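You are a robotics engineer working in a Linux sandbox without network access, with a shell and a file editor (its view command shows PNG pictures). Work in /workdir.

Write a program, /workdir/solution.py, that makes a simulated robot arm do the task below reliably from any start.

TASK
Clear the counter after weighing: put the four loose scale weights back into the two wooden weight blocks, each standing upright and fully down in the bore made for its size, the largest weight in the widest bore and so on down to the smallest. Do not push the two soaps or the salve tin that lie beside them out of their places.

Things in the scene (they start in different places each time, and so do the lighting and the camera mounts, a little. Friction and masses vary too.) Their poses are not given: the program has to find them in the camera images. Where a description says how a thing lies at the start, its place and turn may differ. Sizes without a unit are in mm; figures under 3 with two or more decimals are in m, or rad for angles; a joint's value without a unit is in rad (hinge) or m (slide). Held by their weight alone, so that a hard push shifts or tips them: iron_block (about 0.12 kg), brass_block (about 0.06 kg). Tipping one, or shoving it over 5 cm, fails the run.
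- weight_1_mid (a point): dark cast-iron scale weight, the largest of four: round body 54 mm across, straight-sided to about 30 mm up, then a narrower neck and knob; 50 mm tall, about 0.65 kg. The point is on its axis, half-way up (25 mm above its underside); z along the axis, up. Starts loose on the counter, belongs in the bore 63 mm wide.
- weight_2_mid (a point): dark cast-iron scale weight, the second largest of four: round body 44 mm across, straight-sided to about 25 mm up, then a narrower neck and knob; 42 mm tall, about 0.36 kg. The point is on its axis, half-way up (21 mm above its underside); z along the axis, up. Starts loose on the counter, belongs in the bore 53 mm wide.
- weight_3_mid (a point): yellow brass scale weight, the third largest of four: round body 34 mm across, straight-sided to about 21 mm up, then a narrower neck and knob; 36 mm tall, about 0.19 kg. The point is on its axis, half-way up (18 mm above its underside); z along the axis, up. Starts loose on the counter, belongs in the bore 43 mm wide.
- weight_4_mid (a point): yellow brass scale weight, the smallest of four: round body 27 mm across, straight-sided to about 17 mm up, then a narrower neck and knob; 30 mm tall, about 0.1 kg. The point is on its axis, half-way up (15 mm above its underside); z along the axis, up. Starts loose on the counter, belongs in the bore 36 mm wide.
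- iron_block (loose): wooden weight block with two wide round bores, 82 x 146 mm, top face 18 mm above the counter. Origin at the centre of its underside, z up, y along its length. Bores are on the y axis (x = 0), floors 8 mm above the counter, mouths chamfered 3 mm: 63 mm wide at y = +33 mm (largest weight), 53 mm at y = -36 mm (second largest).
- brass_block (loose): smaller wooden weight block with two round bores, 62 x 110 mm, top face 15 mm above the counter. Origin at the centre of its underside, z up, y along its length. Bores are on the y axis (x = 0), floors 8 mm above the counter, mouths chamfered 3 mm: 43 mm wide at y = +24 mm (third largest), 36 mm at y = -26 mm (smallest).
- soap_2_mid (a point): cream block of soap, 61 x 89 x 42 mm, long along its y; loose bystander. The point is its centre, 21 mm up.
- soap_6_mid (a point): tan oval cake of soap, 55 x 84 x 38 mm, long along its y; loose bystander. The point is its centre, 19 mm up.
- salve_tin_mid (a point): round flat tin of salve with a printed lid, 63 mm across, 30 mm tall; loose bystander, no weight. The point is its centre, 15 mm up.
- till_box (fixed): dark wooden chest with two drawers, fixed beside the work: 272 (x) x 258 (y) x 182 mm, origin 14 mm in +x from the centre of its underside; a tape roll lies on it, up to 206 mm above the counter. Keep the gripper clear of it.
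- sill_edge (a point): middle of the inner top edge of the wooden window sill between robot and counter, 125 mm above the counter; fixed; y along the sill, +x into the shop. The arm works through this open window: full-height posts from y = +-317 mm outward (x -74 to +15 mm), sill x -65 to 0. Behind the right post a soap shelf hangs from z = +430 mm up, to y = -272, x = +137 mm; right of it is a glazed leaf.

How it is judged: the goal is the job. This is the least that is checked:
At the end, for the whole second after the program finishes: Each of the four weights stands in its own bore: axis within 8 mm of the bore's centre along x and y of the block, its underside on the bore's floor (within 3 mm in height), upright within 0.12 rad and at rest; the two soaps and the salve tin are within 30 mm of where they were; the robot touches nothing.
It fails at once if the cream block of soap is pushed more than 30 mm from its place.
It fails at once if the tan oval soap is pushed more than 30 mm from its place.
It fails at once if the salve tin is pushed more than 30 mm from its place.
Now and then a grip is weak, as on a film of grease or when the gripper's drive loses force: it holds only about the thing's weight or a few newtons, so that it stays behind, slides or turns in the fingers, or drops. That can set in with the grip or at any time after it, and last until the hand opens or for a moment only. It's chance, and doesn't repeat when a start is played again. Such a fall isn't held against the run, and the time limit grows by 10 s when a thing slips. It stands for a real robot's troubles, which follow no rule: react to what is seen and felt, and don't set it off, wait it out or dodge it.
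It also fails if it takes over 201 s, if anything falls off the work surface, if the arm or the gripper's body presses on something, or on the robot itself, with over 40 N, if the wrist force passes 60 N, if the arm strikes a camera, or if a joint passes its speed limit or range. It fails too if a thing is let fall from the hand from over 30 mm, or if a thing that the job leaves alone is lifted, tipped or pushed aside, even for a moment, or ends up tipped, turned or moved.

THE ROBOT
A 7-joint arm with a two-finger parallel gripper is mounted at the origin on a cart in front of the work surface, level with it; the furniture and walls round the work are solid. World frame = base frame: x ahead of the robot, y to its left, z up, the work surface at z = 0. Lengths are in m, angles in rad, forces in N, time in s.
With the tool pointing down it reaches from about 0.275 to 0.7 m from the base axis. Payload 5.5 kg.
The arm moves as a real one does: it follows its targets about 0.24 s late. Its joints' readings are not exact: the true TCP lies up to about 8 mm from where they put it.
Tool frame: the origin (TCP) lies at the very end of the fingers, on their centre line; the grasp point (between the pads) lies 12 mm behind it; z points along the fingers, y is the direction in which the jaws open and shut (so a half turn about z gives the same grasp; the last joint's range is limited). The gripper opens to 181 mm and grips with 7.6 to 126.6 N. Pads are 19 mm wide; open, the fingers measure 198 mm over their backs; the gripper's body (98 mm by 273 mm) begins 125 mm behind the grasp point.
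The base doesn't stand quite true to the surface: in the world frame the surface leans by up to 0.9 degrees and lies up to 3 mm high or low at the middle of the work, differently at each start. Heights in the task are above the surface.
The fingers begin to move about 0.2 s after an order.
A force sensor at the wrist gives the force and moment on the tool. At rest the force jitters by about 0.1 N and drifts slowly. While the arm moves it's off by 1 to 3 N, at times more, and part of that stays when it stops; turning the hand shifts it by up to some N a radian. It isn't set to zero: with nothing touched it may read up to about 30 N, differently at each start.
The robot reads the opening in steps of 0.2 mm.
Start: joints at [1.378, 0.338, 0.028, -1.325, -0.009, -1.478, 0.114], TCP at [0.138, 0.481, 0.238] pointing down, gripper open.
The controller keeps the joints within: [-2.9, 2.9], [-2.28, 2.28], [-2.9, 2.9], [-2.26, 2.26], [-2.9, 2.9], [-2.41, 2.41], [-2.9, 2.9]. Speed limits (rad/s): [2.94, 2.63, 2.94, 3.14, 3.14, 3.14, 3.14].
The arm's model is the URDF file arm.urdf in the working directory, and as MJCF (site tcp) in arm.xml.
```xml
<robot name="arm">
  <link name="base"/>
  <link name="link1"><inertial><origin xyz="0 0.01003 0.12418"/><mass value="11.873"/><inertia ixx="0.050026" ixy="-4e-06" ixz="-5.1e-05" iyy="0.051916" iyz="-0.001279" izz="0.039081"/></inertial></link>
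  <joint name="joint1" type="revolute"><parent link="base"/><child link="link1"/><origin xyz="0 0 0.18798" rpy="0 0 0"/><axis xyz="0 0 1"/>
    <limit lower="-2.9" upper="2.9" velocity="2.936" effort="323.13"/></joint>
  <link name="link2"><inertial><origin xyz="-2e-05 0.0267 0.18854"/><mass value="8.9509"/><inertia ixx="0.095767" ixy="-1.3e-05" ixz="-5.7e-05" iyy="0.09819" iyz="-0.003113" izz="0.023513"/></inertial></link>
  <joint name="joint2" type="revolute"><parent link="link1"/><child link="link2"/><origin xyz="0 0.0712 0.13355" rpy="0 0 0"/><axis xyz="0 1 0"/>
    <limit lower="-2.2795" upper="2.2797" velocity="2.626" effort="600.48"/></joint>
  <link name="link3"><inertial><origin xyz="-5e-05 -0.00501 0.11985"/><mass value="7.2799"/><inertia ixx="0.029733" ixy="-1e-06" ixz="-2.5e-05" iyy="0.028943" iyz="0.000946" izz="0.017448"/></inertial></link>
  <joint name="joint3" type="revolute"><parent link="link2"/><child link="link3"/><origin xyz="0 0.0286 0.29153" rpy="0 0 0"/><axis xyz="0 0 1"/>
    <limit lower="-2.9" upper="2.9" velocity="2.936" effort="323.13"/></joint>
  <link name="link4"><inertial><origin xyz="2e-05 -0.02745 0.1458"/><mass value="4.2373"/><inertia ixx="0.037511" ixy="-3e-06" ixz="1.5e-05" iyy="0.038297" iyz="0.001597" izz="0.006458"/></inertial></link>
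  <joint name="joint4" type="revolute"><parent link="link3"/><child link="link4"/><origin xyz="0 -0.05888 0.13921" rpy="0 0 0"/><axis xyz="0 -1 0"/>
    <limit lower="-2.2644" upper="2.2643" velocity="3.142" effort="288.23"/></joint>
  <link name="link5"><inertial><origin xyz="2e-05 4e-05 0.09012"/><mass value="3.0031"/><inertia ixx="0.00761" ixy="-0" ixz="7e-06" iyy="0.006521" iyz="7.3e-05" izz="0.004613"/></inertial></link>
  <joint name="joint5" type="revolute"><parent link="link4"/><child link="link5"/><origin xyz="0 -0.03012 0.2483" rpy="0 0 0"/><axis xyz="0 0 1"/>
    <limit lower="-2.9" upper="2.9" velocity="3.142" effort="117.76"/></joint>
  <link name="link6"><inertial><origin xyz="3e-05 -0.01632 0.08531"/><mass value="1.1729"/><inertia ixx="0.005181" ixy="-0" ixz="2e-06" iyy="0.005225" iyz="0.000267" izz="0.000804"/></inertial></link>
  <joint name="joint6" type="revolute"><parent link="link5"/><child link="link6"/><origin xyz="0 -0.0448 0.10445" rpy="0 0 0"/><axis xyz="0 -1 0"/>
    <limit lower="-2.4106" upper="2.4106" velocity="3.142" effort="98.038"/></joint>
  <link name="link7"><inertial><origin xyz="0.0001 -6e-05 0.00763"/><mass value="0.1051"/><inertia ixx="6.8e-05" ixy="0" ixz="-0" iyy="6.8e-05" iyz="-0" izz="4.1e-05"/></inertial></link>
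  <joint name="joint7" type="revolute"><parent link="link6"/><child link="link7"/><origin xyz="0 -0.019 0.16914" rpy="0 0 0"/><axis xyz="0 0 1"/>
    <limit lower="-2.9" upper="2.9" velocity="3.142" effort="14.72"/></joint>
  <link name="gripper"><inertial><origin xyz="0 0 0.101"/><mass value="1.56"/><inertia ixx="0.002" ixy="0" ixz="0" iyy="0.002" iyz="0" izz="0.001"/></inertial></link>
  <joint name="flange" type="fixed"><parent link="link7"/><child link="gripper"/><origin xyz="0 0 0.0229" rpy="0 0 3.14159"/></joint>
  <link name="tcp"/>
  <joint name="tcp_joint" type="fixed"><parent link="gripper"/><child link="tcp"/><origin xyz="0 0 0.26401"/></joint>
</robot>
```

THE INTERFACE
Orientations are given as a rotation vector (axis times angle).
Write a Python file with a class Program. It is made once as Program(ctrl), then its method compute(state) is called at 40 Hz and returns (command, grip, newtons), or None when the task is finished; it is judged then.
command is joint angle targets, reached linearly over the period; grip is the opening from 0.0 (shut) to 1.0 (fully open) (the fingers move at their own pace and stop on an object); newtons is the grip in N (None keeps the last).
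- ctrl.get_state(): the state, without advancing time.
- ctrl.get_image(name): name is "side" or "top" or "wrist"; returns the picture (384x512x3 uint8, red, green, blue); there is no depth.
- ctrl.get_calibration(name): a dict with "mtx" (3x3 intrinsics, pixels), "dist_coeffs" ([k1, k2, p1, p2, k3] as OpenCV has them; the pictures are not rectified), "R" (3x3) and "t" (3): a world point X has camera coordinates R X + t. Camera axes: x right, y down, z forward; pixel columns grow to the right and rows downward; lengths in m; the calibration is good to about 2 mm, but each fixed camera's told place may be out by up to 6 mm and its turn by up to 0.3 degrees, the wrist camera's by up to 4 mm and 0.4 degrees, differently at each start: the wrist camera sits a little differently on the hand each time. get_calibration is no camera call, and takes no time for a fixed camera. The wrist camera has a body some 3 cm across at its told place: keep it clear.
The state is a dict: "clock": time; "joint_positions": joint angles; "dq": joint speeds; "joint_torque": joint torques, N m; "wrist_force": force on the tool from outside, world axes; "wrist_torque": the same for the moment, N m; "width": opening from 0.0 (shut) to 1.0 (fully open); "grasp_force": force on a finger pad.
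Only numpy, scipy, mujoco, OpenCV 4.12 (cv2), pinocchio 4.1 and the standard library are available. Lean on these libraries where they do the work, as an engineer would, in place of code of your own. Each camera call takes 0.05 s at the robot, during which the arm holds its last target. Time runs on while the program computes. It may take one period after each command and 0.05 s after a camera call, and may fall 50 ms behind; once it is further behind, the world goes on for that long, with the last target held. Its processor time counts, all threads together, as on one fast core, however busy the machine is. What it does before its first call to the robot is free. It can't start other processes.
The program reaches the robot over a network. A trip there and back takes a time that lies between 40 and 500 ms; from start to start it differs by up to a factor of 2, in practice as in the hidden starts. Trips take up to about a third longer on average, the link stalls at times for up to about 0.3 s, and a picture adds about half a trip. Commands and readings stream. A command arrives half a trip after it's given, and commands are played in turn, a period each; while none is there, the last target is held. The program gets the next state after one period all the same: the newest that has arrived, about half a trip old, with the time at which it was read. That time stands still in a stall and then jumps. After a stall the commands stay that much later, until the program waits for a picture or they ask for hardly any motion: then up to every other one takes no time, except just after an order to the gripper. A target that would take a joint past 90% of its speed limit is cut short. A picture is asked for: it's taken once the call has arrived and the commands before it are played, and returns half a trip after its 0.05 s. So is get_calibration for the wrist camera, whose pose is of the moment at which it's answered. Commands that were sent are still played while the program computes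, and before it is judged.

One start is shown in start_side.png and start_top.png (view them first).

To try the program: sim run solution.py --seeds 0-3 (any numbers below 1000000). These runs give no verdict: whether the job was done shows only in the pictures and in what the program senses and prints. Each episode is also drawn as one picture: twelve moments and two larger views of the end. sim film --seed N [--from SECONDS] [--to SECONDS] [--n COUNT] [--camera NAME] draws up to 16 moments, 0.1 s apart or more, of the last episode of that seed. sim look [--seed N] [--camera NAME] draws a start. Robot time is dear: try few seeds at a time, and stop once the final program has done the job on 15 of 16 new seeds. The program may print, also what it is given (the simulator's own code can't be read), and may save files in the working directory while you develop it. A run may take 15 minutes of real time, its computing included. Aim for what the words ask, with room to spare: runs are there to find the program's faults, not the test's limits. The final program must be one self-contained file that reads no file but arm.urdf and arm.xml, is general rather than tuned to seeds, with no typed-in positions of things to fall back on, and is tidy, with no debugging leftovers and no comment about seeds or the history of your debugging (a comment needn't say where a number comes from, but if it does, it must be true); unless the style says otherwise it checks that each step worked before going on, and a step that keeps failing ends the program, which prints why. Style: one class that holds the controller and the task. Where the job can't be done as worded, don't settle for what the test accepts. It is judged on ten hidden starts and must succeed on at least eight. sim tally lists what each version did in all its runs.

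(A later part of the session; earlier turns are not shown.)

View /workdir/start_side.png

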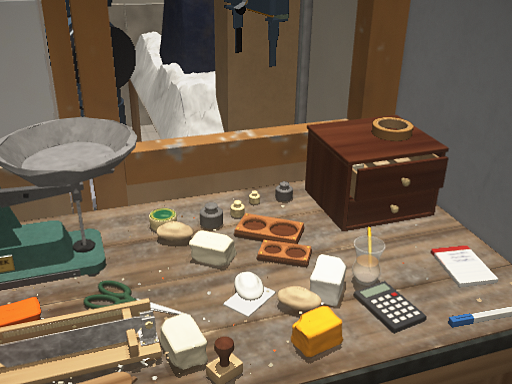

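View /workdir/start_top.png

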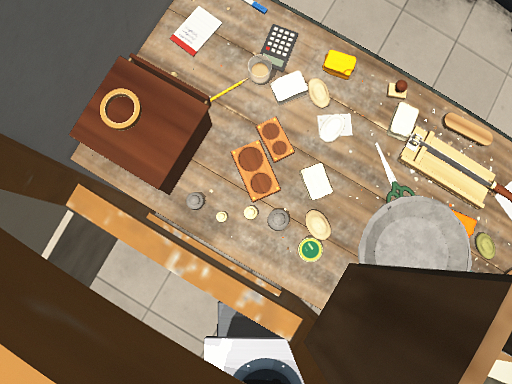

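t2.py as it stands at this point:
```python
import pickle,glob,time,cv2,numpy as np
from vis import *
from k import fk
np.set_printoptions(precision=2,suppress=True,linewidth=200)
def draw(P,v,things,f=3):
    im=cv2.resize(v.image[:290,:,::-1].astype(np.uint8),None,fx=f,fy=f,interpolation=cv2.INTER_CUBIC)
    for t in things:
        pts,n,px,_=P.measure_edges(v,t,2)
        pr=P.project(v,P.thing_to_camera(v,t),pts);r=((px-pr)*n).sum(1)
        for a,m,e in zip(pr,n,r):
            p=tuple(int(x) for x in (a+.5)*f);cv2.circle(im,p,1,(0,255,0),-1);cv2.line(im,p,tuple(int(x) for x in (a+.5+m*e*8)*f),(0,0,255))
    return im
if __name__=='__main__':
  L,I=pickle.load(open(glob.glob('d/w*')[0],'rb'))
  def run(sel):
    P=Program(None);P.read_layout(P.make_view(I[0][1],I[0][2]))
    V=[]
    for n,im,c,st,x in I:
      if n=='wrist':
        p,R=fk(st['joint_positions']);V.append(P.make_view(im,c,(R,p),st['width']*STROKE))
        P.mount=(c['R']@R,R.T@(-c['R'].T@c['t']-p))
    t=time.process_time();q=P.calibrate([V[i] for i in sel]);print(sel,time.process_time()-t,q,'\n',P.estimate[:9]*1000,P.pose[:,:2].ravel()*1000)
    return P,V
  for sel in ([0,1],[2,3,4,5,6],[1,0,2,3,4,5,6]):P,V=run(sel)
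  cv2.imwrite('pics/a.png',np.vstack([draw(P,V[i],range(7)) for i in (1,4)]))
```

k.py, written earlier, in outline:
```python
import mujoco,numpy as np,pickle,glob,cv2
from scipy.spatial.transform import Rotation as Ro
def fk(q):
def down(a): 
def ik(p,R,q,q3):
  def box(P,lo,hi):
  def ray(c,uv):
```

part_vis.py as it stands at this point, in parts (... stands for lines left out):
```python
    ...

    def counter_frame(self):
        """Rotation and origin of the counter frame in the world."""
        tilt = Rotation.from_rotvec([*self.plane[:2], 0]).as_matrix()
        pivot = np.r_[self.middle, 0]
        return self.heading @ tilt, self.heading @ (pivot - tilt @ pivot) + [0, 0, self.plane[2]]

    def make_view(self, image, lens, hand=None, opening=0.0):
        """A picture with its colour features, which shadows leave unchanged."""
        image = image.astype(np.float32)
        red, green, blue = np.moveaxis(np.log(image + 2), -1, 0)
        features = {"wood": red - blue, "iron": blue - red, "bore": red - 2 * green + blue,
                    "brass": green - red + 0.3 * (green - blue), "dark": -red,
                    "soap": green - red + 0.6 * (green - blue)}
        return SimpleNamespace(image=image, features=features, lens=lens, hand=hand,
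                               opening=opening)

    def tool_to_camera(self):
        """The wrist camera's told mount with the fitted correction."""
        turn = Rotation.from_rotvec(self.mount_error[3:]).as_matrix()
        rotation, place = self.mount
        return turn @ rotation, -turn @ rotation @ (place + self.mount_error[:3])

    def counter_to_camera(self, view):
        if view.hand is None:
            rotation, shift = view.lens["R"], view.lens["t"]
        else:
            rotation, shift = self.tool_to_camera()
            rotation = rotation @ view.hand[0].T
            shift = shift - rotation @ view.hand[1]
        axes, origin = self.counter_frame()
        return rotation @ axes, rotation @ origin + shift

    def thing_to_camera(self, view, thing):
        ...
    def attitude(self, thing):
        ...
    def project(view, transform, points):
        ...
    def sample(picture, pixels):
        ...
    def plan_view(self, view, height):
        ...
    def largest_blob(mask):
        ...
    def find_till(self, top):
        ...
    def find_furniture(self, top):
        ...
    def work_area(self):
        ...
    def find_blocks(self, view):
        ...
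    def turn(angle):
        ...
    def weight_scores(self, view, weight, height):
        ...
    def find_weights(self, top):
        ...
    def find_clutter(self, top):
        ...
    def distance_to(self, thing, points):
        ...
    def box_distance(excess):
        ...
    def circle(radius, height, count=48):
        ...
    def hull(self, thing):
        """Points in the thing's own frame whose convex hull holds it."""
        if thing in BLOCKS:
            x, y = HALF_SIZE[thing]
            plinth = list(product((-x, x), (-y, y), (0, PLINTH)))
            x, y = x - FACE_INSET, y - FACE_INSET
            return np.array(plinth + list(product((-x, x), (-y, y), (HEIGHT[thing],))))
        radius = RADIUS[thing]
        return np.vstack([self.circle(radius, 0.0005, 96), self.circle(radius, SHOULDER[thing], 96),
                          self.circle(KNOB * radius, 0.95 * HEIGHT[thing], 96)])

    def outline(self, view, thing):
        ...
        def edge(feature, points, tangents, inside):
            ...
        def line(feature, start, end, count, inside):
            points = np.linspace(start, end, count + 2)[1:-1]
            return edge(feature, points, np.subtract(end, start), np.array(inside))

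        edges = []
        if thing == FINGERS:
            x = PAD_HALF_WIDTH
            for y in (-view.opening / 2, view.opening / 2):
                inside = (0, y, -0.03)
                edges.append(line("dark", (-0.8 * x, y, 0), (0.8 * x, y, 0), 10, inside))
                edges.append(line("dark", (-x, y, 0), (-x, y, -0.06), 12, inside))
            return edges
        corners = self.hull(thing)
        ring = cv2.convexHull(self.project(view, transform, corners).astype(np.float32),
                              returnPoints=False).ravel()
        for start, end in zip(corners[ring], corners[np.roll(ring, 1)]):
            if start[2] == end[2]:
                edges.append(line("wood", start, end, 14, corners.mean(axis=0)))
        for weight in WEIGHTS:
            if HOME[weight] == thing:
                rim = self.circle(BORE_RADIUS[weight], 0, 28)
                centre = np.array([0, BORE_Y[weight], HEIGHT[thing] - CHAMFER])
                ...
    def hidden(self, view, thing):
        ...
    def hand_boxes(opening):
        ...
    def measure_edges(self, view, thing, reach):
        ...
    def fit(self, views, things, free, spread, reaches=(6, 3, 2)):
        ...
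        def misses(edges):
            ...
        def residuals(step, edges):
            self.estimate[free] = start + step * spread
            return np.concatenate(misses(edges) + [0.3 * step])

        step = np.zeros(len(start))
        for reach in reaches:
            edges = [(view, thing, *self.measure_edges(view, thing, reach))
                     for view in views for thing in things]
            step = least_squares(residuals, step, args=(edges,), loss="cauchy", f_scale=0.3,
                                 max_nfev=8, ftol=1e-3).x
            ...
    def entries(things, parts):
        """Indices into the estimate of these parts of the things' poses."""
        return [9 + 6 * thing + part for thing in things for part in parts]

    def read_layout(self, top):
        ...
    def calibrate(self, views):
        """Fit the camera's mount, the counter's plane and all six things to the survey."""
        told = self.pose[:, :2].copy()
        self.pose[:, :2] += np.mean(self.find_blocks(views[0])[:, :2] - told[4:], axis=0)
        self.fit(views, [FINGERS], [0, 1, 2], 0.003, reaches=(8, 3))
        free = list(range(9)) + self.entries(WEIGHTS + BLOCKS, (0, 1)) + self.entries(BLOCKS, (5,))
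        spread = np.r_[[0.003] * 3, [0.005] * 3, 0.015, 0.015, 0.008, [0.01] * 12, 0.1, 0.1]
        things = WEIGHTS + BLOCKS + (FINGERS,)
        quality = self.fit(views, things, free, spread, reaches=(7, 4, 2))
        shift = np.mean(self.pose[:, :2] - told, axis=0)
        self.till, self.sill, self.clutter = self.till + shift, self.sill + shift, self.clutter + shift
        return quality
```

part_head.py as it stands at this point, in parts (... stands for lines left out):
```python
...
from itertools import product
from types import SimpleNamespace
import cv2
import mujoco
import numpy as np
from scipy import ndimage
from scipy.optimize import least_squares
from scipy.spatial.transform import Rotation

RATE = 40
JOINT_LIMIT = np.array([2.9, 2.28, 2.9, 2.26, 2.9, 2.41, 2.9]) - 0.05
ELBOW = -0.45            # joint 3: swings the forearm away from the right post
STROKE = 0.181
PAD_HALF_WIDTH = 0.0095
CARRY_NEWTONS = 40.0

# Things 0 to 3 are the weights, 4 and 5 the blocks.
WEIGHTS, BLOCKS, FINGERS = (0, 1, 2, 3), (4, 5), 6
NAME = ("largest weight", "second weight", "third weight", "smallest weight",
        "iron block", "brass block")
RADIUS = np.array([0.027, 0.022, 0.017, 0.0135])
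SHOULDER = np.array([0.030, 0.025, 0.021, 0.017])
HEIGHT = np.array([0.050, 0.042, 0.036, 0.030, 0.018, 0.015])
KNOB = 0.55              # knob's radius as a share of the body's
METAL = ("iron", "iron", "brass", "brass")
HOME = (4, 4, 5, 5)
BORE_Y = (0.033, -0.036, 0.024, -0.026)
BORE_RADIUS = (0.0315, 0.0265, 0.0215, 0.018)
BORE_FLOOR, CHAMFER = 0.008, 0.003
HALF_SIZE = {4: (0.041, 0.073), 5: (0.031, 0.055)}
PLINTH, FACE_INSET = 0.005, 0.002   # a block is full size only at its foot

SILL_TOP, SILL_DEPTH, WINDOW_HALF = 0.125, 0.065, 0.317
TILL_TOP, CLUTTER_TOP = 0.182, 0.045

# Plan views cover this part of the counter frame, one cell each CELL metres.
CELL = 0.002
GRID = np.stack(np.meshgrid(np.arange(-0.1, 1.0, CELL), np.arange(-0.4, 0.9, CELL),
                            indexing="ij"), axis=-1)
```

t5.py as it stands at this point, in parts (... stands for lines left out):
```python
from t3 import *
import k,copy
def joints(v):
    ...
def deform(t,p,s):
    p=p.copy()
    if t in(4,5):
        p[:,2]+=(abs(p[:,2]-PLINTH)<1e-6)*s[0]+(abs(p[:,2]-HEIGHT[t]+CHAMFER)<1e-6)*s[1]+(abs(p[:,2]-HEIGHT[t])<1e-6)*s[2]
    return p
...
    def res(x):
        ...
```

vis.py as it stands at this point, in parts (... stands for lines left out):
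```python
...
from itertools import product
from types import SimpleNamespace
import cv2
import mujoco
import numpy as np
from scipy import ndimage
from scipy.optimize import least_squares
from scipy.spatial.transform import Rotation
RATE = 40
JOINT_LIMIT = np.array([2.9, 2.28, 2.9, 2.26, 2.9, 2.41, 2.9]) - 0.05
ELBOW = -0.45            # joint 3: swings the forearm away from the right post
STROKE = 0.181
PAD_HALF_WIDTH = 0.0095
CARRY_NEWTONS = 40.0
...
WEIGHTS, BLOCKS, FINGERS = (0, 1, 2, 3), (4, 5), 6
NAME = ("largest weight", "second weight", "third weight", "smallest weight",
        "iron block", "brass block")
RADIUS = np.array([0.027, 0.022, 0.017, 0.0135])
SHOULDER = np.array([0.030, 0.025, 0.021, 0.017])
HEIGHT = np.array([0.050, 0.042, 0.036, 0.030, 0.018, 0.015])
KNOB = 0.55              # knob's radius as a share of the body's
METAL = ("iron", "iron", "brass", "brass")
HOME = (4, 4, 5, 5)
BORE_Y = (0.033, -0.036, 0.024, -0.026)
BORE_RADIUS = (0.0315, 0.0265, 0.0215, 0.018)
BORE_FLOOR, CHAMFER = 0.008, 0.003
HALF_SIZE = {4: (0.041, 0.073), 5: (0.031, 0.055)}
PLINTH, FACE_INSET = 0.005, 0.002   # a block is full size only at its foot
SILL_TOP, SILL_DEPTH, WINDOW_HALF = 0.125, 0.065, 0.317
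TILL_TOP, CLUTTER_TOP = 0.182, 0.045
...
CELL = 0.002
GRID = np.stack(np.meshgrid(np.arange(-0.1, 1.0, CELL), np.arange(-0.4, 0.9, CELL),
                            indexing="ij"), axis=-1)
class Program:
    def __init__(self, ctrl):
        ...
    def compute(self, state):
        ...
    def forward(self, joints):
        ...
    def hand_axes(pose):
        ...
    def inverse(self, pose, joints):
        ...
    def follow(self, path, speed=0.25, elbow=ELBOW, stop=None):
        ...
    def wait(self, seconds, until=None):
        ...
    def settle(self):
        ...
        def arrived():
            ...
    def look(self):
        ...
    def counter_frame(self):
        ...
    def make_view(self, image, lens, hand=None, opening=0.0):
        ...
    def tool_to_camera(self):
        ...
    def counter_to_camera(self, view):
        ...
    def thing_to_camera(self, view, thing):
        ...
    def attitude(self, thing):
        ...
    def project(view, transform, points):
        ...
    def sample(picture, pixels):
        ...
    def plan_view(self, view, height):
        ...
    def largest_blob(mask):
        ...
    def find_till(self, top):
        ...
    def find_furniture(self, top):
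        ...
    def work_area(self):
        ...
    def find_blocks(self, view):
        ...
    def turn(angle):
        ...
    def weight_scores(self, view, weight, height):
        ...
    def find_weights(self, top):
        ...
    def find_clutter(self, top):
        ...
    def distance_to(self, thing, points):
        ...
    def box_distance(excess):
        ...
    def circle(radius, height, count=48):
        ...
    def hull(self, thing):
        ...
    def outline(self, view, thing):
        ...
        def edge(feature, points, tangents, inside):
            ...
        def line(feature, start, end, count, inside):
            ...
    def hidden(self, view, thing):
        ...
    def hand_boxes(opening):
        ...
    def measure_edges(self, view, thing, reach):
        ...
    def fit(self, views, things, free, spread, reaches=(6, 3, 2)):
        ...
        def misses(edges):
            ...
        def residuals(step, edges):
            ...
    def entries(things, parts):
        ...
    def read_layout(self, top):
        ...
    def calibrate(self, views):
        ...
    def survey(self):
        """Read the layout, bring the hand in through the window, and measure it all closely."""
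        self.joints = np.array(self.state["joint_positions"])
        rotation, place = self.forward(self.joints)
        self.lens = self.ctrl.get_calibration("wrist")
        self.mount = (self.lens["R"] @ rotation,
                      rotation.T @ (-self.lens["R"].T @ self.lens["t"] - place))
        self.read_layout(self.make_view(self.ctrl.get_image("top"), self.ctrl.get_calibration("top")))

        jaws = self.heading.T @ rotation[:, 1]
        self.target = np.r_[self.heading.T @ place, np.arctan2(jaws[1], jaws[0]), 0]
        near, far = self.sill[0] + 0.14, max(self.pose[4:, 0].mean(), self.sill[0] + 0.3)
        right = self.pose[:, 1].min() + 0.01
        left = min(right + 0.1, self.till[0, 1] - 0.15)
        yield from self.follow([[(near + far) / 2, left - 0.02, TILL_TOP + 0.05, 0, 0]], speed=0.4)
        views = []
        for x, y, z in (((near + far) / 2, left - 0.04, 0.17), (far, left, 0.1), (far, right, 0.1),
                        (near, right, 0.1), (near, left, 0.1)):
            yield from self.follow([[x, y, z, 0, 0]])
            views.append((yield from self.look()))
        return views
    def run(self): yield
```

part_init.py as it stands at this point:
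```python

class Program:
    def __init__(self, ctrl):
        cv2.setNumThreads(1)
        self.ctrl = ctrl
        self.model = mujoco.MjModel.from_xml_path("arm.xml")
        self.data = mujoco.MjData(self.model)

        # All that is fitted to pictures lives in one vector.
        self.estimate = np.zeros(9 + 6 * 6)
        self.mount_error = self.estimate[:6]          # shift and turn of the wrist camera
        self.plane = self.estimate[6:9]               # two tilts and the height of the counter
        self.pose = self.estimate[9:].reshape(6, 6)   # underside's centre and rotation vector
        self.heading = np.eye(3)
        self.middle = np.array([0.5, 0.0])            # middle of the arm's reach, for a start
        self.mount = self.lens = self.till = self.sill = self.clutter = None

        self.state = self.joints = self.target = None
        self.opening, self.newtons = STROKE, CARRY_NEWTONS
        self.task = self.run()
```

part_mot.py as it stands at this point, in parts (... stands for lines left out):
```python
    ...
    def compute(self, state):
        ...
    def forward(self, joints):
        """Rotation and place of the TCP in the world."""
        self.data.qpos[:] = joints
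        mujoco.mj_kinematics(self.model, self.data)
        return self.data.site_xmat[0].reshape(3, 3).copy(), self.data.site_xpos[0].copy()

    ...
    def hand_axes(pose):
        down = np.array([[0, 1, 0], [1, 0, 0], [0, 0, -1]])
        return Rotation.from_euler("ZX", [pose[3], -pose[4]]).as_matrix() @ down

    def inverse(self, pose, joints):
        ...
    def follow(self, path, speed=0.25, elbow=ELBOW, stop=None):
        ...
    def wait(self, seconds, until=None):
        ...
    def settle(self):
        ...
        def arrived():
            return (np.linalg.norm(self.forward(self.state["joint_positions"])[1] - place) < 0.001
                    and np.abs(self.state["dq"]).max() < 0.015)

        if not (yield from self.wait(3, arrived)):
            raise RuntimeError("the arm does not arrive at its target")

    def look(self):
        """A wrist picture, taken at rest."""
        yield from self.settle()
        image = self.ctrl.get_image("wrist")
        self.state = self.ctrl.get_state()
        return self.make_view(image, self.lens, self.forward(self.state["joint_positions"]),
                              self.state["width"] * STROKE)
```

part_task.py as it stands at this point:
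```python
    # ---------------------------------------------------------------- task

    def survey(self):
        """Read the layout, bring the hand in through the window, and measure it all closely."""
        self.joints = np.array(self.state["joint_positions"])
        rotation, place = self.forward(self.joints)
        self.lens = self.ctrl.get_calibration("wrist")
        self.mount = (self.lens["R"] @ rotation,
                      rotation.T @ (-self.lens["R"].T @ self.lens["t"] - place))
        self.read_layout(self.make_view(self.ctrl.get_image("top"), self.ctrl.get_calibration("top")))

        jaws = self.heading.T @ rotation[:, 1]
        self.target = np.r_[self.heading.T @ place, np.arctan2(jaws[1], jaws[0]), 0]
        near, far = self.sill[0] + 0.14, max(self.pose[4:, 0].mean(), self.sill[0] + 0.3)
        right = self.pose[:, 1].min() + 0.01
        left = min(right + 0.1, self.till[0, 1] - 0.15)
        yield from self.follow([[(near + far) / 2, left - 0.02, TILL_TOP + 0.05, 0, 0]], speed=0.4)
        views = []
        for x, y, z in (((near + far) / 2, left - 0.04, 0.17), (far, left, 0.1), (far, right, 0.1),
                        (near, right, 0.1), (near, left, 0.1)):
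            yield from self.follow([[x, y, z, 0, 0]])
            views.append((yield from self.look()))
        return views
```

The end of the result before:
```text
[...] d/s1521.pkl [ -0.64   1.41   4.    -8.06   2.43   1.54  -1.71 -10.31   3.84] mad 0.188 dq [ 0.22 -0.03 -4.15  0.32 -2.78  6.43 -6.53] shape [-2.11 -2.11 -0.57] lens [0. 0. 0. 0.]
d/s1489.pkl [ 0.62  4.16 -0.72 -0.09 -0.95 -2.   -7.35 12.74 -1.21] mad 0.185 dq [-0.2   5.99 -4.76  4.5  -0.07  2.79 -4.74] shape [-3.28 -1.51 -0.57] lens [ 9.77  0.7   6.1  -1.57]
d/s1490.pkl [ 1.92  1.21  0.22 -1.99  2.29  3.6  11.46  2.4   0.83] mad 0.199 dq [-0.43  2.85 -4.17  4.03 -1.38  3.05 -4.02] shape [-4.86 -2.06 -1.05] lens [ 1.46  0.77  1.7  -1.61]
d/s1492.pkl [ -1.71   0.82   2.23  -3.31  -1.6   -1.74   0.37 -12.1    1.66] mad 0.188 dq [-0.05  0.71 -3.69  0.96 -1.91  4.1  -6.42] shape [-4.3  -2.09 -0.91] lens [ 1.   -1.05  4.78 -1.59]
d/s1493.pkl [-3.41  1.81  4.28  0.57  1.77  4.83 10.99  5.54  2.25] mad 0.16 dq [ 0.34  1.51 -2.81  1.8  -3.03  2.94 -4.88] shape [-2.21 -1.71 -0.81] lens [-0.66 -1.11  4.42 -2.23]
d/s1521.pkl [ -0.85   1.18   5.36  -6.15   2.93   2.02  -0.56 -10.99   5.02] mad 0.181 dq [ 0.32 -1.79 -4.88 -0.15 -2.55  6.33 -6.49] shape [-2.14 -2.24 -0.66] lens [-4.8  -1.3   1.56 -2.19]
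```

```bash
cd /workdir; python - <<'E'
s=open('part_vis.py').read()
s=s.replace("plinth = list(product((-x, x), (-y, y), (0, PLINTH)))","foot = list(product((-x, x), (-y, y), (0,)))").replace("np.array(plinth +","np.array(foot +")
open('part_vis.py','w').write(s)
s=open('part_head.py').read()
s=s.replace("PLINTH, FACE_INSET = 0.005, 0.002   # a block is full size only at its foot","FACE_INSET = 0.002       # a block's top face is this much smaller than its foot, all round")
open('part_head.py','w').write(s)
s=open('t5.py').read()
s=s.replace("abs(p[:,2]-PLINTH)<1e-6)*s[0]","abs(p[:,2])<1e-6)*s[0]*0")
open('t5.py','w').write(s)
E
cat part_head.py part_init.py part_mot.py part_vis.py part_task.py > vis.py; echo '    def run(self): yield' >> vis.py; OMP_NUM_THREADS=1 python t5.py
```

```text
d/s1489.pkl [ 0.66  4.1   1.74 -3.96 -0.54 -2.06 -7.23 11.67  0.38] mad 0.206 dq [ 0.34  3.77 -5.82  3.62 -0.11  3.38 -4.77] shape [-0.  -1.3 -0.2] lens [0. 0. 0. 0.]
d/s1490.pkl [ 1.99  1.14  0.55 -3.18  2.8   3.68 10.7   3.37  0.31] mad 0.2 dq [-0.2   3.96 -3.62  4.15 -1.24  3.26 -4.19] shape [ 0.   -2.06 -1.08] lens [0. 0. 0. 0.]
d/s1492.pkl [ -1.47   0.98   2.4   -7.02  -2.11  -2.11   0.94 -12.22   1.82] mad 0.176 dq [-0.21  0.86 -3.74  0.97 -2.01  4.16 -6.55] shape [ 0.   -1.98 -0.79] lens [0. 0. 0. 0.]
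d/s1493.pkl [-3.16  2.03  3.98 -3.16  1.42  4.32  9.5   6.46  1.73] mad 0.159 dq [ 0.49  3.15 -2.4   2.23 -3.1   2.93 -5.21] shape [-0.   -1.69 -0.91] lens [0. 0. 0. 0.]
d/s1521.pkl [ -0.63   1.36   4.    -8.03   2.32   1.7   -1.9  -10.25   3.94] mad 0.189 dq [ 0.35  0.11 -4.28  0.49 -2.73  6.01 -6.39] shape [ 0.   -2.13 -0.65] lens [0. 0. 0. 0.]
d/s1489.pkl [ 0.6   4.1  -0.26 -0.62 -0.75 -2.   -6.54 12.78 -0.56] mad 0.196 dq [-0.06  4.48 -5.48  3.92  0.18  2.95 -4.96] shape [ 0.   -1.4  -0.37] lens [ 7.95  0.22  5.23 -1.38]
d/s1490.pkl [ 1.96  1.19  0.32 -2.26  2.21  3.68 11.79  2.68  0.63] mad 0.206 dq [-0.28  3.28 -3.96  4.06 -1.23  3.1  -4.04] shape [-0.   -2.06 -1.08] lens [ 1.05  0.8   1.22 -1.42]
d/s1492.pkl [ -1.74   0.83   2.3   -3.08  -1.52  -1.77   0.14 -11.75   1.87] mad 0.183 dq [-0.17  0.21 -3.79  0.98 -1.9   3.82 -6.5 ] shape [ 0.   -1.98 -0.84] lens [ 0.73 -1.12  5.06 -1.41]
d/s1493.pkl [-3.38  1.8   3.88  0.61  1.74  4.85 11.02  6.16  2.23] mad 0.154 dq [ 0.23  1.68 -2.63  2.14 -3.11  2.3  -4.74] shape [ 0.   -1.75 -0.9 ] lens [ 0.8  -1.13  4.68 -2.01]
d/s1521.pkl [ -0.8    1.16   5.33  -6.2    2.83   2.06  -1.1  -10.64   4.74] mad 0.184 dq [ 0.21 -1.03 -4.72 -0.04 -2.5   6.25 -6.5 ] shape [-0.   -2.24 -0.75] lens [-4.67 -1.26  1.35 -2.05]
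```

```bash
cd /workdir; python - <<'E'
def sub(f,*pairs):
    s=open(f).read()
    for a,b in pairs:
        assert a in s,(f,a)
        s=s.replace(a,b)
    open(f,'w').write(s)
sub('part_init.py',("np.zeros(9 + 6 * 6)","np.zeros(FIRST_POSE + 6 * 6)"),
("""        self.pose = self.estimate[9:].reshape(6, 6)   # underside's centre and rotation vector
""","""        self.joint_error = self.estimate[9:16]        # true angles less their readings
        self.pose = self.estimate[FIRST_POSE:].reshape(6, 6)   # underside's centre, rotation vector
"""))
sub('part_head.py',("NAME = (","FIRST_POSE = 16          # where their poses begin in the estimate\nNAME = ("))
sub('part_mot.py',("self.data.qpos[:] = joints","self.data.qpos[:] = joints + self.joint_error"),
('self.forward(self.state["joint_positions"]),\n                              self.state','np.array(self.state["joint_positions"]),\n                              self.state'))
sub('part_vis.py',("hand=None, opening","joints=None, opening"),("hand=hand,","joints=joints,"),("view.hand is None","view.joints is None"),
("""            rotation = rotation @ view.hand[0].T
            shift = shift - rotation @ view.hand[1]
""","""            tool_axes, tool_place = self.forward(view.joints)
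            rotation = rotation @ tool_axes.T
            shift = shift - rotation @ tool_place
"""),("9 + 6 * thing","FIRST_POSE + 6 * thing"),
("free = list(range(9)) + self.entries(WEIGHTS + BLOCKS, (0, 1)) + self.entries(BLOCKS, (5,))","free = (list(range(FIRST_POSE)) + self.entries(WEIGHTS + BLOCKS, (0, 1))\n                + self.entries(BLOCKS, (5,)))"),
("0.015, 0.015, 0.008, [0.01] * 12, 0.1, 0.1]","0.01, 0.01, 0.005, [0.004] * 7,\n                       [0.01] * 12, 0.1, 0.1]"),
("HEIGHT[thing] - CHAMFER])","HEIGHT[thing] - CHAMFER - 0.001])"),
("""            return np.concatenate(misses(edges) + [0.3 * step])
""","""            miss = np.concatenate(misses(edges)) / 0.4
            return np.r_[np.sign(miss) * np.sqrt(np.log1p(miss ** 2)), step]
"""),
("""args=(edges,), loss="cauchy", f_scale=0.3,
                                 max_nfev=8, ftol=1e-3).x""","""args=(edges,), max_nfev=8, ftol=1e-3).x"""),
("Rotation.from_rotvec([*self.plane[:2], 0]).as_matrix()","cv2.Rodrigues(np.array([*self.plane[:2], 0]))[0]"),
("Rotation.from_rotvec(self.mount_error[3:]).as_matrix()","cv2.Rodrigues(self.mount_error[3:])[0]"),
("np.r_[self.middle, 0]","np.array([*self.middle, 0])"))
E
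cat part_head.py part_init.py part_mot.py part_vis.py part_task.py > vis.py; echo '    def run(self): yield' >> vis.py
cat > t6.py <<'E'
from t2 import *
import k
def joints(hand):
    R,p=hand;a=np.arctan2(R[1,1],R[0,1]);q=np.array([.5,.6,-.45,-1.6,.2,-1,-1. if abs(a)<1.5 else 2.1])
    return k.ik(p,R,q,-.45)[0]
def load(f):
    top,mount,VV=pickle.load(open(f,'rb'));P=Program(None);P.mount=mount;P.read_layout(P.make_view(*top))
    return P,[P.make_view(v[0],v[1],joints(v[2]),v[3]) for v in VV]
if __name__=='__main__':
 for f in sorted(glob.glob('d/s*')):
  ref=None
  for sel in (range(7),range(5),(0,1,3),(0,2,4)):
    P,V=load(f);t=time.process_time();q=P.calibrate([V[i] for i in sel]);t=time.process_time()-t
    o=np.array([k.fk(P.inverse(np.r_[P.pose[i,:2],.01,0,0],V[0].joints))[0] for i in range(6)])*1000
    if ref is None: ref=o;print(f,q,P.estimate[:16]*1000)
    else: print('   ',round(t,1),q.min().round(2),'dz',(o-ref)[:,2],'dx',(o-ref)[:,0],'dy',(o-ref)[:,1])
E
OMP_NUM_THREADS=1 python t6.py
```

```text
d/s1489.pkl [0.97 0.99 0.81 0.69 0.86 0.87 1.  ] [ 0.65  4.1   1.75 -4.01 -0.54 -1.98 -6.72 12.34  0.43  2.13  3.21 -5.68  3.51 -0.26  3.46 -4.55]
    2.0 0.74 dz [ 0.76  0.64 -0.19  0.29 -0.28  0.21] dx [0.44 0.32 0.11 0.34 0.15 0.27] dy [-0.11 -0.13  0.15  0.16  0.04  0.04]
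    1.6 0.82 dz [ 0.16  0.21 -0.27 -0.16 -0.21  0.02] dx [ 1.    0.81  0.06  0.46 -0.12  0.48] dy [1.01 0.89 0.01 0.45 0.37 0.54]
    1.5 0.69 dz [-0.7  -0.72 -0.23 -0.37 -0.37 -0.5 ] dx [ 0.14  0.19 -0.08 -0.1   0.26  0.2 ] dy [-0.93 -0.7  -0.83 -1.   -0.41 -0.58]
d/s1490.pkl [0.99 1.   0.82 0.94 0.85 0.94 0.99] [ 1.99  1.08  0.55 -3.26  2.65  3.82 11.54  6.27  0.36  1.33  2.47 -4.16  3.7  -1.43  3.62 -3.78]
    1.9 0.84 dz [ 0.11 -0.16  0.01 -0.04 -0.15 -0.25] dx [0.09 0.06 0.06 0.06 0.07 0.06] dy [-0.01  0.06 -0.05 -0.08 -0.12 -0.38]
    1.4 0.82 dz [-0.28 -0.72 -0.25 -0.52 -0.35 -0.36] dx [ 0.21 -0.23  0.22  0.01 -0.01 -0.22] dy [ 0.9  -0.15  0.71  0.09  0.11  0.02]
    1.5 0.87 dz [-0.8  -0.41 -0.69 -0.57 -0.52 -0.46] dx [-0.18 -0.21 -0.22 -0.21 -0.03  0.12] dy [-0.81 -1.06 -0.8  -0.96 -0.69 -0.31]
d/s1492.pkl [0.98 0.99 0.92 0.95 0.79 0.87 1.  ] [-1.45  0.94  2.4  -7.06 -2.18 -1.93 -0.35 -9.23  1.83  1.92 -0.2  -4.1   0.66 -2.05  4.47 -6.15]
    1.8 0.79 dz [-0.55 -0.46 -0.54 -0.44 -0.46 -0.5 ] dx [-0.1  -0.1  -0.14 -0.11 -0.21 -0.13] dy [-0.28 -0.23 -0.36 -0.19 -0.46 -0.4 ]
    1.6 0.76 dz [-0.67 -0.58 -0.64 -0.4  -0.43 -0.56] dx [-0.01 -0.07 -0.15 -0.1  -0.55 -0.23] dy [ 0.77  0.36  0.44 -0.61 -0.4  -0.01]
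    1.5 0.81 dz [-0.47 -0.64 -0.18 -0.5   0.17  0.03] dx [ 0.1  -0.22  0.25 -0.49  0.31  0.38] dy [-0.53 -0.57 -0.49 -0.45 -0.34 -0.38]
d/s1493.pkl [1.   1.   0.65 0.73 0.83 0.92 1.  ] [-3.17  2.03  3.99 -3.21  1.44  4.43 10.69  9.19  1.46  2.44  2.47 -1.97  1.98 -3.61  3.34 -4.6 ]
    2.0 0.62 dz [-0.03  0.06  0.07  0.14  0.03 -0.  ] dx [ 0.01 -0.04  0.09 -0.08 -0.01 -0.06] dy [-0.27 -0.2  -0.16 -0.12 -0.06 -0.  ]
    1.5 0.58 dz [-0.1   0.09  0.03  0.25  0.14  0.12] dx [-0.1  -0.02  0.19  0.08 -0.1  -0.2 ] dy [-0.5  -0.24  0.09  0.02 -0.05  0.08]
    1.5 0.68 dz [-0.12 -0.03 -0.08  0.03 -0.   -0.03] dx [ 0.01 -0.06  0.15 -0.03  0.07  0.04] dy [-0.41 -0.28 -0.28 -0.02 -0.06  0.21]
d/s1521.pkl [0.96 0.99 0.83 0.81 0.85 0.94 1.  ] [-0.54  1.31  4.03 -7.69  2.14  1.9  -2.44 -6.49  3.36  1.45  0.22 -3.95  0.34 -2.54  6.   -6.32]
    1.8 0.84 dz [-0.19 -0.24 -0.19 -0.25 -0.3  -0.41] dx [-0.06  0.03 -0.09 -0.11 -0.09 -0.14] dy [-0.28 -0.14 -0.32 -0.26 -0.24 -0.29]
    1.4 0.82 dz [-0.54 -0.74 -0.36 -0.27 -0.4  -0.42] dx [ 0.16 -0.21  0.22  0.08 -0.   -0.23] dy [ 0.12 -0.44  0.56  0.46  0.02 -0.13]
    1.5 0.83 dz [ 0.06 -0.13  0.26  0.31  0.15  0.06] dx [-0.19 -0.16 -0.05  0.09  0.05  0.28] dy [-0.58 -0.54 -0.4  -0.04 -0.08  0.51]
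```

```bash
cd /workdir; python - <<'E'
def sub(f,*pairs):
    s=open(f).read()
    for a,b in pairs:
        assert a in s,(f,a)
        s=s.replace(a,b)
    open(f,'w').write(s)
sub('part_head.py',("CARRY_NEWTONS = 40.0\n","""CARRY_NEWTONS = 40.0
SET_DOWN_NEWTONS = (16.0, 12.0, 10.0, 10.0)   # light, so a weight that lands early slides up
GRIP_HEIGHT = (0.013, 0.013, 0.0095, 0.0095)  # fingertips above a weight's underside
JAW_GAP = 0.007          # on each side of a weight, before it is gripped
HOVER = 0.085            # fingertips' height when the hand travels empty
MIN_CLEARANCE, AMPLE_CLEARANCE = 0.004, 0.02
TRIES = 5
"""))
sub('part_vis.py',("""        return quality
""","""        for thing, share in zip(things, quality):
            if share < 0.4:
                raise RuntimeError(f"the {NAME[thing]} did not fit the wrist pictures")
"""))
sub('part_head.py',('"brass block")','"brass block", "fingers")'))
sub('part_init.py',("self.clutter = None","self.clutter = None\n        self.obstacles = []"))
sub('part_mot.py',("""        return Rotation.from_euler("ZX", [pose[3], -pose[4]]).as_matrix() @ down""","""        return Rotation.from_euler("ZX", np.multiply(pose, [0, 0, 0, 1, -1])[..., 3:]).as_matrix() @ down"""),
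("    def look(self):",'''    def open_to(self, opening):
        self.opening = opening
        if not (yield from self.wait(3, lambda: abs(self.width() - opening) < 0.001)):
            raise RuntimeError("the fingers do not open")

    def width(self):
        return self.state["width"] * STROKE

    def travel(self, pose):
        """Take the empty hand up, across at hover height, and to this pose."""
        if self.target[2] < HOVER - 0.001:
            yield from self.follow([self.above(self.target, HOVER)])
        yield from self.follow([pose])

    def above(self, pose, height):
        """The pose at this height, drawn in towards the base if the arm is too short for it."""
        for share in (1, 0.99, 0.98, 0.97, 0.96):
            raised = np.r_[share * pose[:2], height, pose[3:]]
            if self.inverse(raised, self.joints) is not None:
                return raised
        raise RuntimeError(f"the hand cannot rise above {pose[:2].round(3)}")

    def look(self):'''),
('''np.array(self.state["joint_positions"]),
                              self.state["width"] * STROKE)''','''np.array(self.state["joint_positions"]), self.width())'''))
E
cat > part_plan.py <<'E'

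    # ---------------------------------------------------------------- planning

    def map_obstacles(self, weight):
        """Distance maps of all but this weight, as (map, top, worth of room above the top)."""
        free = np.ones(GRID.shape[:2], np.uint8)
        free[self.cell(self.clutter)] = 0
        clutter = cv2.distanceTransform(free, cv2.DIST_L2, 5) * CELL - 0.003
        till = self.box_distance(np.abs(GRID - self.till.mean(axis=0)) - np.ptp(self.till, axis=0) / 2)
        window = WINDOW_HALF - 0.01 - np.abs(GRID[..., 1] - self.sill[1])
        self.obstacles = [(clutter, CLUTTER_TOP, 1), (till - 0.006, TILL_TOP, 1),
                          (GRID[..., 0] - self.sill[0], SILL_TOP, 2), (window, np.inf, 1)]
        self.obstacles += [(self.distance_to(block, GRID), HEIGHT[block], 6) for block in BLOCKS]
        self.obstacles += [(self.distance_to(other, GRID), self.placed_hull(other)[:, 2].max(), 1)
                           for other in WEIGHTS if other != weight]

    @staticmethod
    def cell(points):
        index = np.clip(np.round((points[..., :2] - GRID[0, 0]) / CELL).astype(int),
                        0, np.subtract(GRID.shape[:2], 1))
        return index[..., 0], index[..., 1]

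    def placed_hull(self, thing):
        return self.hull(thing) @ self.attitude(thing).T + self.pose[thing, :3]

    def hand_points(self, opening):
        """Points round the lower rim of each part of the hand, in the tool frame."""
        points = []
        for xs, ys, (_, z) in self.hand_boxes(opening):
            corners = np.array([(xs[i], ys[j], z) for i, j in ((0, 0), (0, 1), (1, 1), (1, 0))])
            for start, end in zip(corners, np.roll(corners, 1, axis=0)):
                count = int(np.ceil(np.linalg.norm(end - start) / 0.016))
                points.append(np.linspace(start, end, count, endpoint=False))
        return np.vstack(points)

    def clearance(self, poses, points):
        """For each hand pose, the least room between these tool-frame points and any obstacle."""
        poses = np.atleast_2d(poses)
        placed = points @ self.hand_axes(poses).transpose(0, 2, 1) + poses[:, None, :3]
        cells = self.cell(placed)
        return np.min([np.maximum(distance[cells], worth * (placed[..., 2] - top)).min(axis=1)
                       for distance, top, worth in self.obstacles], axis=0)

    def bore(self, weight):
        """Centre of the floor of the weight's bore."""
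        block = HOME[weight]
        return self.pose[block, :3] + self.attitude(block) @ [0, BORE_Y[weight], BORE_FLOOR]

    def choose_grip(self, weight):
        """Offset from the weight's underside to the hand pose with most room at both ends."""
        self.map_obstacles(weight)
        grips = np.array([(0, 0, GRIP_HEIGHT[weight] + extra + PAD_HALF_WIDTH * abs(lean), yaw, lean)
                          for extra in (0, 0.003) for yaw in np.radians(np.arange(-90, 91, 7.5))
                          for lean in (0, -0.07, -0.14, 0.07)])
        points = self.hand_points(2 * (RADIUS[weight] + JAW_GAP))
        ends = [grips + np.r_[place, 0, 0] for place in (self.pose[weight, :3], self.bore(weight))]
        room = np.array([np.minimum(self.clearance(end, points), AMPLE_CLEARANCE) for end in ends])
        merit = (room.min(axis=0) + 0.2 * room.mean(axis=0) - 2 * grips[:, 2]
                 - 0.002 * np.abs(grips[:, 3]) - 0.015 * np.abs(grips[:, 4]))
        for best in np.argsort(-merit):
            if room[:, best].min() > MIN_CLEARANCE and all(
                    self.inverse(end[best] + [0, 0, 0.03, 0, 0], self.joints) is not None for end in ends):
                return grips[best]
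        raise RuntimeError(f"there is no room to grip the {NAME[weight]}")

    def choose_path(self, weight, grip):
        """A low curve from above the weight to above its bore, clear of tall things.

        It keeps over bare counter as far as it can, where a dropped weight stays upright, and
        high enough for one to fall clear of the fingertips.  If no curve is free it goes over all.
        """
        ends = np.array([self.pose[weight, :2], self.bore(weight)[:2]])
        underside = max(HEIGHT[weight] - grip[2] + 0.003, 0.03, self.pose[weight, 2] + 0.015)
        load = (self.circle(RADIUS[weight], -grip[2], 16)) @ self.hand_axes(grip)
        points = np.vstack([self.hand_points(2 * RADIUS[weight]), load])
        share = np.linspace(0, 1, 30)[:, None]
        bends = np.array(list(product(np.linspace(-0.12, 0.12, 9), repeat=2)))[:, None]
        curves = ends[0] + share * (ends[1] - ends[0]) + 4 * share * (1 - share) * bends
        hops = np.linalg.norm(np.gradient(curves, axis=1), axis=-1)
        over_block = np.min([self.distance_to(block, curves) for block in BLOCKS], axis=0) < RADIUS[weight]
        for height in (underside, 0.07):
            paths = np.zeros(curves.shape[:2] + (5,)) + grip + [0, 0, height, 0, 0]
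            paths[..., :2] = curves
            room = self.clearance(paths.reshape(-1, 5), points).reshape(curves.shape[:2])
            cost = np.sum(hops * (1 + 3 * over_block + 6 * np.maximum(1 - room / AMPLE_CLEARANCE, 0)), axis=1)
            needed = np.minimum(0.01, room[:, [0, -1]].min(axis=1) - 0.002)
            for best in np.argsort(cost):
                if room[best].min() > max(needed[best], 0.002) and all(
                        self.inverse(pose, self.joints) is not None for pose in paths[best, ::-4]):
                    return paths[best]
        raise RuntimeError(f"there is no way to carry the {NAME[weight]} to its bore")

E
python - <<'E'
s=open('/workdir/part_task.py').read()
s=s.replace("        return views\n","        self.calibrate(views)\n")
s+='''
    def viewpoint(self, place, aside, height=0.1):
        """A safe hand pose from which the wrist camera sees this place."""
        x = np.clip(place[0] + aside, self.sill[0] + 0.08, self.pose[4:, 0].max() + 0.04)
        y = np.clip(place[1] - 0.05, self.sill[1] - 0.2, self.till[0, 1] - 0.11)
        return self.above(np.array([x, y, 0, 0, 0]), height)

    def look_from_both_sides(self, place):
        views = []
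        for aside in sorted((-0.1, 0.1), key=lambda aside: abs(place[0] + aside - self.target[0])):
            yield from self.travel(self.viewpoint(place, aside))
            views.append((yield from self.look()))
        return views

    def refit(self, views, thing, parts, reaches=(5, 2)):
        """Fit these parts of one thing's pose; keep the old pose if the pictures do not bear it out."""
        before = self.pose[thing].copy()
        spread = np.where(np.array(parts) < 3, 0.005, 0.1)
        if self.fit(views, [thing], self.entries([thing], parts), spread, reaches)[0] > 0.45:
            return True
        self.pose[thing] = before
        return False

    def spot(self, view, weight):
        """Where the weight shows in this view, away from the other things, and how clearly."""
        score = self.weight_scores(view, weight, 0.025)
        for other in WEIGHTS:
            if other != weight and METAL[other] == METAL[weight]:
                score[self.distance_to(other, GRID) < 0.008] = 0
        score[self.cell(self.clutter)] = 0
        return GRID.reshape(-1, 2)[np.argmax(score)], score.max()

    def locate(self, weight):
        """Find a weight that has got away, however it lies, and the blocks it may have knocked."""
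        self.pose[weight, 2:] = (-1, 0, 0, 0)
        yield from self.travel(self.viewpoint(self.pose[weight], 0, 0.17))
        overview = yield from self.look()
        place, score = self.spot(overview, weight)
        if score < 0.25:
            raise RuntimeError(f"the {NAME[weight]} is lost")
        views = [overview] + (yield from self.look_from_both_sides(place))
        self.fit_any_attitude(views, weight, place)
        for block in BLOCKS:
            if not self.refit(views, block, (0, 1, 5), (12, 6, 3, 2)):
                raise RuntimeError(f"the {NAME[block]} is lost")

    def fit_any_attitude(self, views, weight, place):
        """Fit the weight upright, leaning and lying near this place, and keep the best."""
        starts = [(0.0, 0.0)] + list(product((0.6,), np.arange(4) * np.pi / 2))
        starts += product((np.pi / 2,), np.arange(8) * np.pi / 4)
        fits = []
        for tilt, direction in starts:
            self.pose[weight, 3:] = tilt * np.array([np.cos(direction), np.sin(direction), 0])
            self.pose[weight, :3] = (np.r_[place, RADIUS[weight]]
                                     - self.attitude(weight)[:, 2] * SHOULDER[weight] * 0.6)
            parts = (0, 1, 2, 3, 4) if tilt else (0, 1, 2)
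            spread = np.array([0.01, 0.01, 0.01, 0.3, 0.3])[:len(parts)]
            share = self.fit(views, [weight], self.entries([weight], parts), spread, (10, 5, 3, 2))[0]
            if not tilt and share > 0.85:
                return
            fits.append((share + (0 if tilt else 0.07), self.pose[weight].copy()))
        share, self.pose[weight] = max(fits, key=lambda fit: fit[0])
        if share < 0.4:
            raise RuntimeError(f"it is not clear how the {NAME[weight]} lies")

    def tilt(self, weight):
        return np.arccos(np.clip(self.attitude(weight)[2, 2], -1, 1))

    def seated(self, weight):
        miss = self.pose[weight, :3] - self.bore(weight)
        return np.hypot(*miss[:2]) < 0.0055 and abs(miss[2]) < 0.003 and self.tilt(weight) < 0.12

    def pressing(self):
        """A test for the hand meeting something from now on."""
        rest = np.array(self.state["wrist_force"])
        return lambda: np.linalg.norm(self.state["wrist_force"] - rest) > 12

    def take(self, weight, pose):
        """Go down to this pose and close on the weight.  Returns whether its body is held."""
        if not (yield from self.follow([pose], speed=0.1, stop=self.pressing())):
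            return False
        yield from self.settle()
        self.opening, self.newtons = 0.0, CARRY_NEWTONS
        yield from self.wait(2.5, lambda: self.state["grasp_force"] > 0.7 * CARRY_NEWTONS)
        return not self.slipped(weight)

    def slipped(self, weight):
        return abs(self.width() - 2 * RADIUS[weight]) > 0.003

    def let_go(self, weight):
        yield from self.open_to(2 * (RADIUS[weight] + JAW_GAP) - 0.003)

    def give_up_hold(self, weight, path):
        """After a slip: set down at the nearer end of the path what still hangs by its knob."""
        self.pose[weight, :2] = self.target[:2]
        yield from self.wait(0.7)
        if self.width() > 0.006:
            here = np.argmin(np.linalg.norm(path[:, :2] - self.target[:2], axis=1))
            onward = here > len(path) / 2
            rest = path[here:] if onward else path[here::-1]
            self.newtons = SET_DOWN_NEWTONS[weight]
            if len(rest) > 2:
                yield from self.follow(rest + [0, 0, 0.012, 0, 0], speed=0.06)
            floor = BORE_FLOOR if onward else 0.0
            height = min(self.target[2], floor + HEIGHT[weight] - 0.006)
            yield from self.follow([np.r_[rest[-1, :2], height, rest[-1, 3:]]], 0.04, stop=self.pressing())
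            yield from self.settle()
            self.pose[weight, :2] = self.target[:2]
        else:
            yield from self.follow([self.above(self.target, HOVER)])
        yield from self.let_go(weight)

    def transfer(self, weight):
        """One try at moving an upright weight into its bore.  Returns what went wrong, or None."""
        grip = self.choose_grip(weight)
        path = self.choose_path(weight, grip)
        self.opening = 2 * (RADIUS[weight] + JAW_GAP)
        yield from self.travel(self.above(path[0], HOVER))
        yield from self.open_to(self.opening)
        if not self.refit([(yield from self.look())], weight, (0, 1)):
            return "was not where it had been seen"
        start = grip + np.r_[self.pose[weight, :3], 0, 0]
        if not (yield from self.take(weight, start)):
            yield from self.let_go(weight)
            return "was not gripped"

        def slipped():
            return self.slipped(weight)

        path[0, :2] = start[:2]
        if (yield from self.follow(path[:1], stop=slipped)):
            yield from self.settle()
        if (yield from self.follow(path, speed=0.14, stop=slipped)):
            self.pose[weight] = np.r_[self.target[:3] - grip[:3], 0, 0, 0]
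            self.refit([(yield from self.look())], HOME[weight], (0, 1, 5))
            end = grip + np.r_[self.bore(weight) + [0, 0, 0.0005], 0, 0]
            self.newtons, pressing = SET_DOWN_NEWTONS[weight], self.pressing()
            yield from self.follow([np.r_[end[:2], self.target[2] - 0.005, end[3:]], end], speed=0.04,
                                   stop=lambda: slipped() or pressing())
            yield from self.settle()
        if slipped():
            yield from self.give_up_hold(weight, path)
            return "slipped"
        yield from self.let_go(weight)

        self.pose[weight] = np.r_[self.bore(weight), 0, 0, 0]
        yield from self.follow([self.above(self.target, HOVER)])
        if not (self.refit([(yield from self.look())], weight, (0, 1)) and self.seated(weight)):
            return "did not go into its bore"
        return None

    def put_away(self, weight):
        for _ in range(TRIES):
            if self.tilt(weight) > 0.12:
                yield from self.stand_up(weight)
            else:
                trouble = yield from self.transfer(weight)
                if trouble is None:
                    return
                print(f"The {NAME[weight]} {trouble}; looking for it.")
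            yield from self.locate(weight)
            if self.seated(weight):
                return
        raise RuntimeError(f"the {NAME[weight]} is not in its bore after {TRIES} tries")

    def stand_up(self, weight):
        raise RuntimeError("tilted")
        yield

    def run(self):
        yield from self.survey()
        loose = WEIGHTS
        for _ in range(3):
            for weight in sorted(loose, key=lambda weight: -self.bore(weight)[0]):
                yield from self.put_away(weight)
            views = yield from self.look_from_both_sides(self.pose[4:, :2].mean(axis=0) - [0, 0.02])
            for block in BLOCKS:
                self.refit(views, block, (0, 1, 5))
            doubtful = [weight for weight in WEIGHTS
                        if not (self.refit(views, weight, (0, 1, 2)) and self.seated(weight))]
            for weight in doubtful:
                yield from self.locate(weight)
            loose = [weight for weight in doubtful if not self.seated(weight)]
            if not loose:
                print("All four weights stand in their bores.")
                return
        raise RuntimeError("the weights do not stay in their bores")
'''
open('/workdir/part_task.py','w').write(s)
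E
cat > dev_tail.py <<'E'


import pickle, os, time
np.set_printoptions(precision=1,suppress=True,linewidth=200)
Base=Program
class Program(Base):
    def __init__(s,c):
        super().__init__(c); s.log=[]; s.views=[]; s.tag=os.getpid()
    def say(s,*a): print(f"{s.state['clock']:6.1f}",*a)
    def compute(s,st):
        r=super().compute(st)
        s.log.append((st['clock'],st['width']*181,st['grasp_force'],*st['wrist_force'],*(s.target if s.target is not None else np.zeros(5)),s.opening*1000,s.newtons))
        if r is None:
            s.say('tag',s.tag);s.dump()
        return r
    def dump(s): pickle.dump(dict(log=np.array(s.log),views=s.views,keep={k:getattr(s,k) for k in 'heading middle mount lens till sill clutter'.split()}),open(f'd/r{s.tag}.pkl','wb'))
    def look(s):
        v=yield from super().look()
        s.views.append((v.image.astype(np.uint8),v.joints,v.opening,s.estimate.copy(),s.state['clock']))
        return v
    def fit(s,*a,**k):
        s.lastq=super().fit(*a,**k);return s.lastq
    def calibrate(s,v):
        super().calibrate(v);s.say('cal',s.lastq*100,s.estimate[:9]*1000)
    def refit(s,v,t,p,*a):
        b=s.pose[t].copy();ok=super().refit(v,t,p,*a)
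        s.say('  refit',t,ok,int(s.lastq[0]*100),(s.pose[t]-b)[:3]*1000,'' if t>3 else (s.pose[t,:3]-s.bore(t))*1000);return ok
    def choose_path(s,w,g):
        p=super().choose_path(w,g);pts=s.hand_points(2*(RADIUS[w]+JAW_GAP))
        s.say('plan',w,'tip',round(g[2]*1000,1),'yaw/lean',np.degrees(g[3:]),'room',s.clearance(np.array([g+np.r_[s.pose[w,:3],0,0],g+np.r_[s.bore(w),0,0]]),pts)*1000,'z',round(p[0,2]*1000),'len',round(np.linalg.norm(np.diff(p,axis=0),axis=1).sum()*1000));return p
    def take(s,w,p):
        r=yield from super().take(w,p);s.say('  take',r,round(s.width()*1000,1),round(s.state['grasp_force'],1));return r
    def give_up_hold(s,w,p):
        s.say('  SLIP',w,round(s.width()*1000,1),s.target*1000,'path',p[0,:3]*1000,p[-1,:3]*1000);yield from super().give_up_hold(w,p)
    def locate(s,w):
        try: yield from super().locate(w)
        finally: s.dump()
        s.say('  LOCATED',w,s.pose[w]*1000,'tilt',np.degrees(s.tilt(w)).round(),'bore',s.bore(w)*1000)
E
cat > build.sh <<'E'
cd /workdir; cat part_head.py part_init.py part_mot.py part_vis.py part_plan.py part_task.py > solution.py; cat solution.py dev_tail.py > dev.py
E
sh build.sh; cat dev.py - > touch.py <<'E'
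    def run(s):
        yield from s.survey()
        s.map_obstacles(-1); s.opening=0.01
        for x0 in (0.12,0.33):
            c=np.array([[s.sill[0]+x0+dx,s.sill[1]+y,0.002,0,0] for dx in(-.02,0,.02) for y in np.arange(-.12,.06,.01)])
            p=c[np.argmax(s.clearance(c,s.hand_points(.01)[:]))].copy()
            s.say('room',s.clearance(p,s.hand_points(.01))*1000)
            yield from s.travel(s.above(p,HOVER)); p[2]=.0035
            yield from s.follow([p],.05); yield from s.wait(1.2); f0=s.state['wrist_force'][2]
            while p[2]>-.004:
                p=p-[0,0,.0005,0,0]; yield from s.follow([p]); yield from s.wait(.6)
                if s.state['wrist_force'][2]-f0>2.5: break
            s.say('touch at',p[2]*1000,s.state['wrist_force'][2]-f0)
            yield from s.follow([s.above(p,HOVER)])
E
sim run touch.py --seeds 3,4,5
```

```text
seed 3: ran (38.62 s, 3.47 s of it while the program computed)
  peaks (forces smoothed over 0.04 s; joint_speed as a share of its limit): {'wrist_N': 15.62, 'joint_speed': 0.28}
  printed:
      15.7 cal [ 99.5 100.   48.3  96.   86.2  90.  100. ] [-2.1  1.6  2.8 -7.7 -0.1 -2.4 16.4 -8.7 -0.7]
      15.7 room [19.4]
      26.7 touch at 1.0 7.715245823360428
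      27.5 room [26.1]
      36.1 touch at 1.5 15.108489867120744
      37.0 tag 1689
seed 4: ran (45.24 s, 3.55 s of it while the program computed)
  peaks (forces smoothed over 0.04 s; joint_speed as a share of its limit): {'wrist_N': 10.8, 'joint_speed': 0.28}
  printed:
      16.3 cal [100.   93.8  89.8  83.   90.9  98.5 100. ] [-2.2  1.3 -2.1 -5.4 -0.9 -4.5 -8.5  6.9  4.7]
      16.3 room [27.4]
      30.4 touch at -0.5 7.444965332926925
      31.2 room [9.4]
      42.8 touch at 0.0 9.200672775216063
      43.6 tag 1690
seed 5: ran (42.95 s, 3.57 s of it while the program computed)
  peaks (forces smoothed over 0.04 s; joint_speed as a share of its limit): {'wrist_N': 12.82, 'joint_speed': 0.28}
  printed:
      15.0 cal [94.2 98.  84.1 82.  87.8 91.9 99.5] [-3.7  0.1 -0.2 -2.2 -0.8  3.3 13.6 12.  -0.9]
      15.0 room [28.]
      29.0 touch at -0.5 12.205395062858427
      29.9 room [32.9]
      40.5 touch at 0.5 4.684616247831529
      41.4 tag 1691
seed 3 drawn, picture: /workdir/pics/film_34_3.png
seed 4 drawn, picture: /workdir/pics/film_34_4.png
seed 5 drawn, picture: /workdir/pics/film_34_5.png
3 run
```

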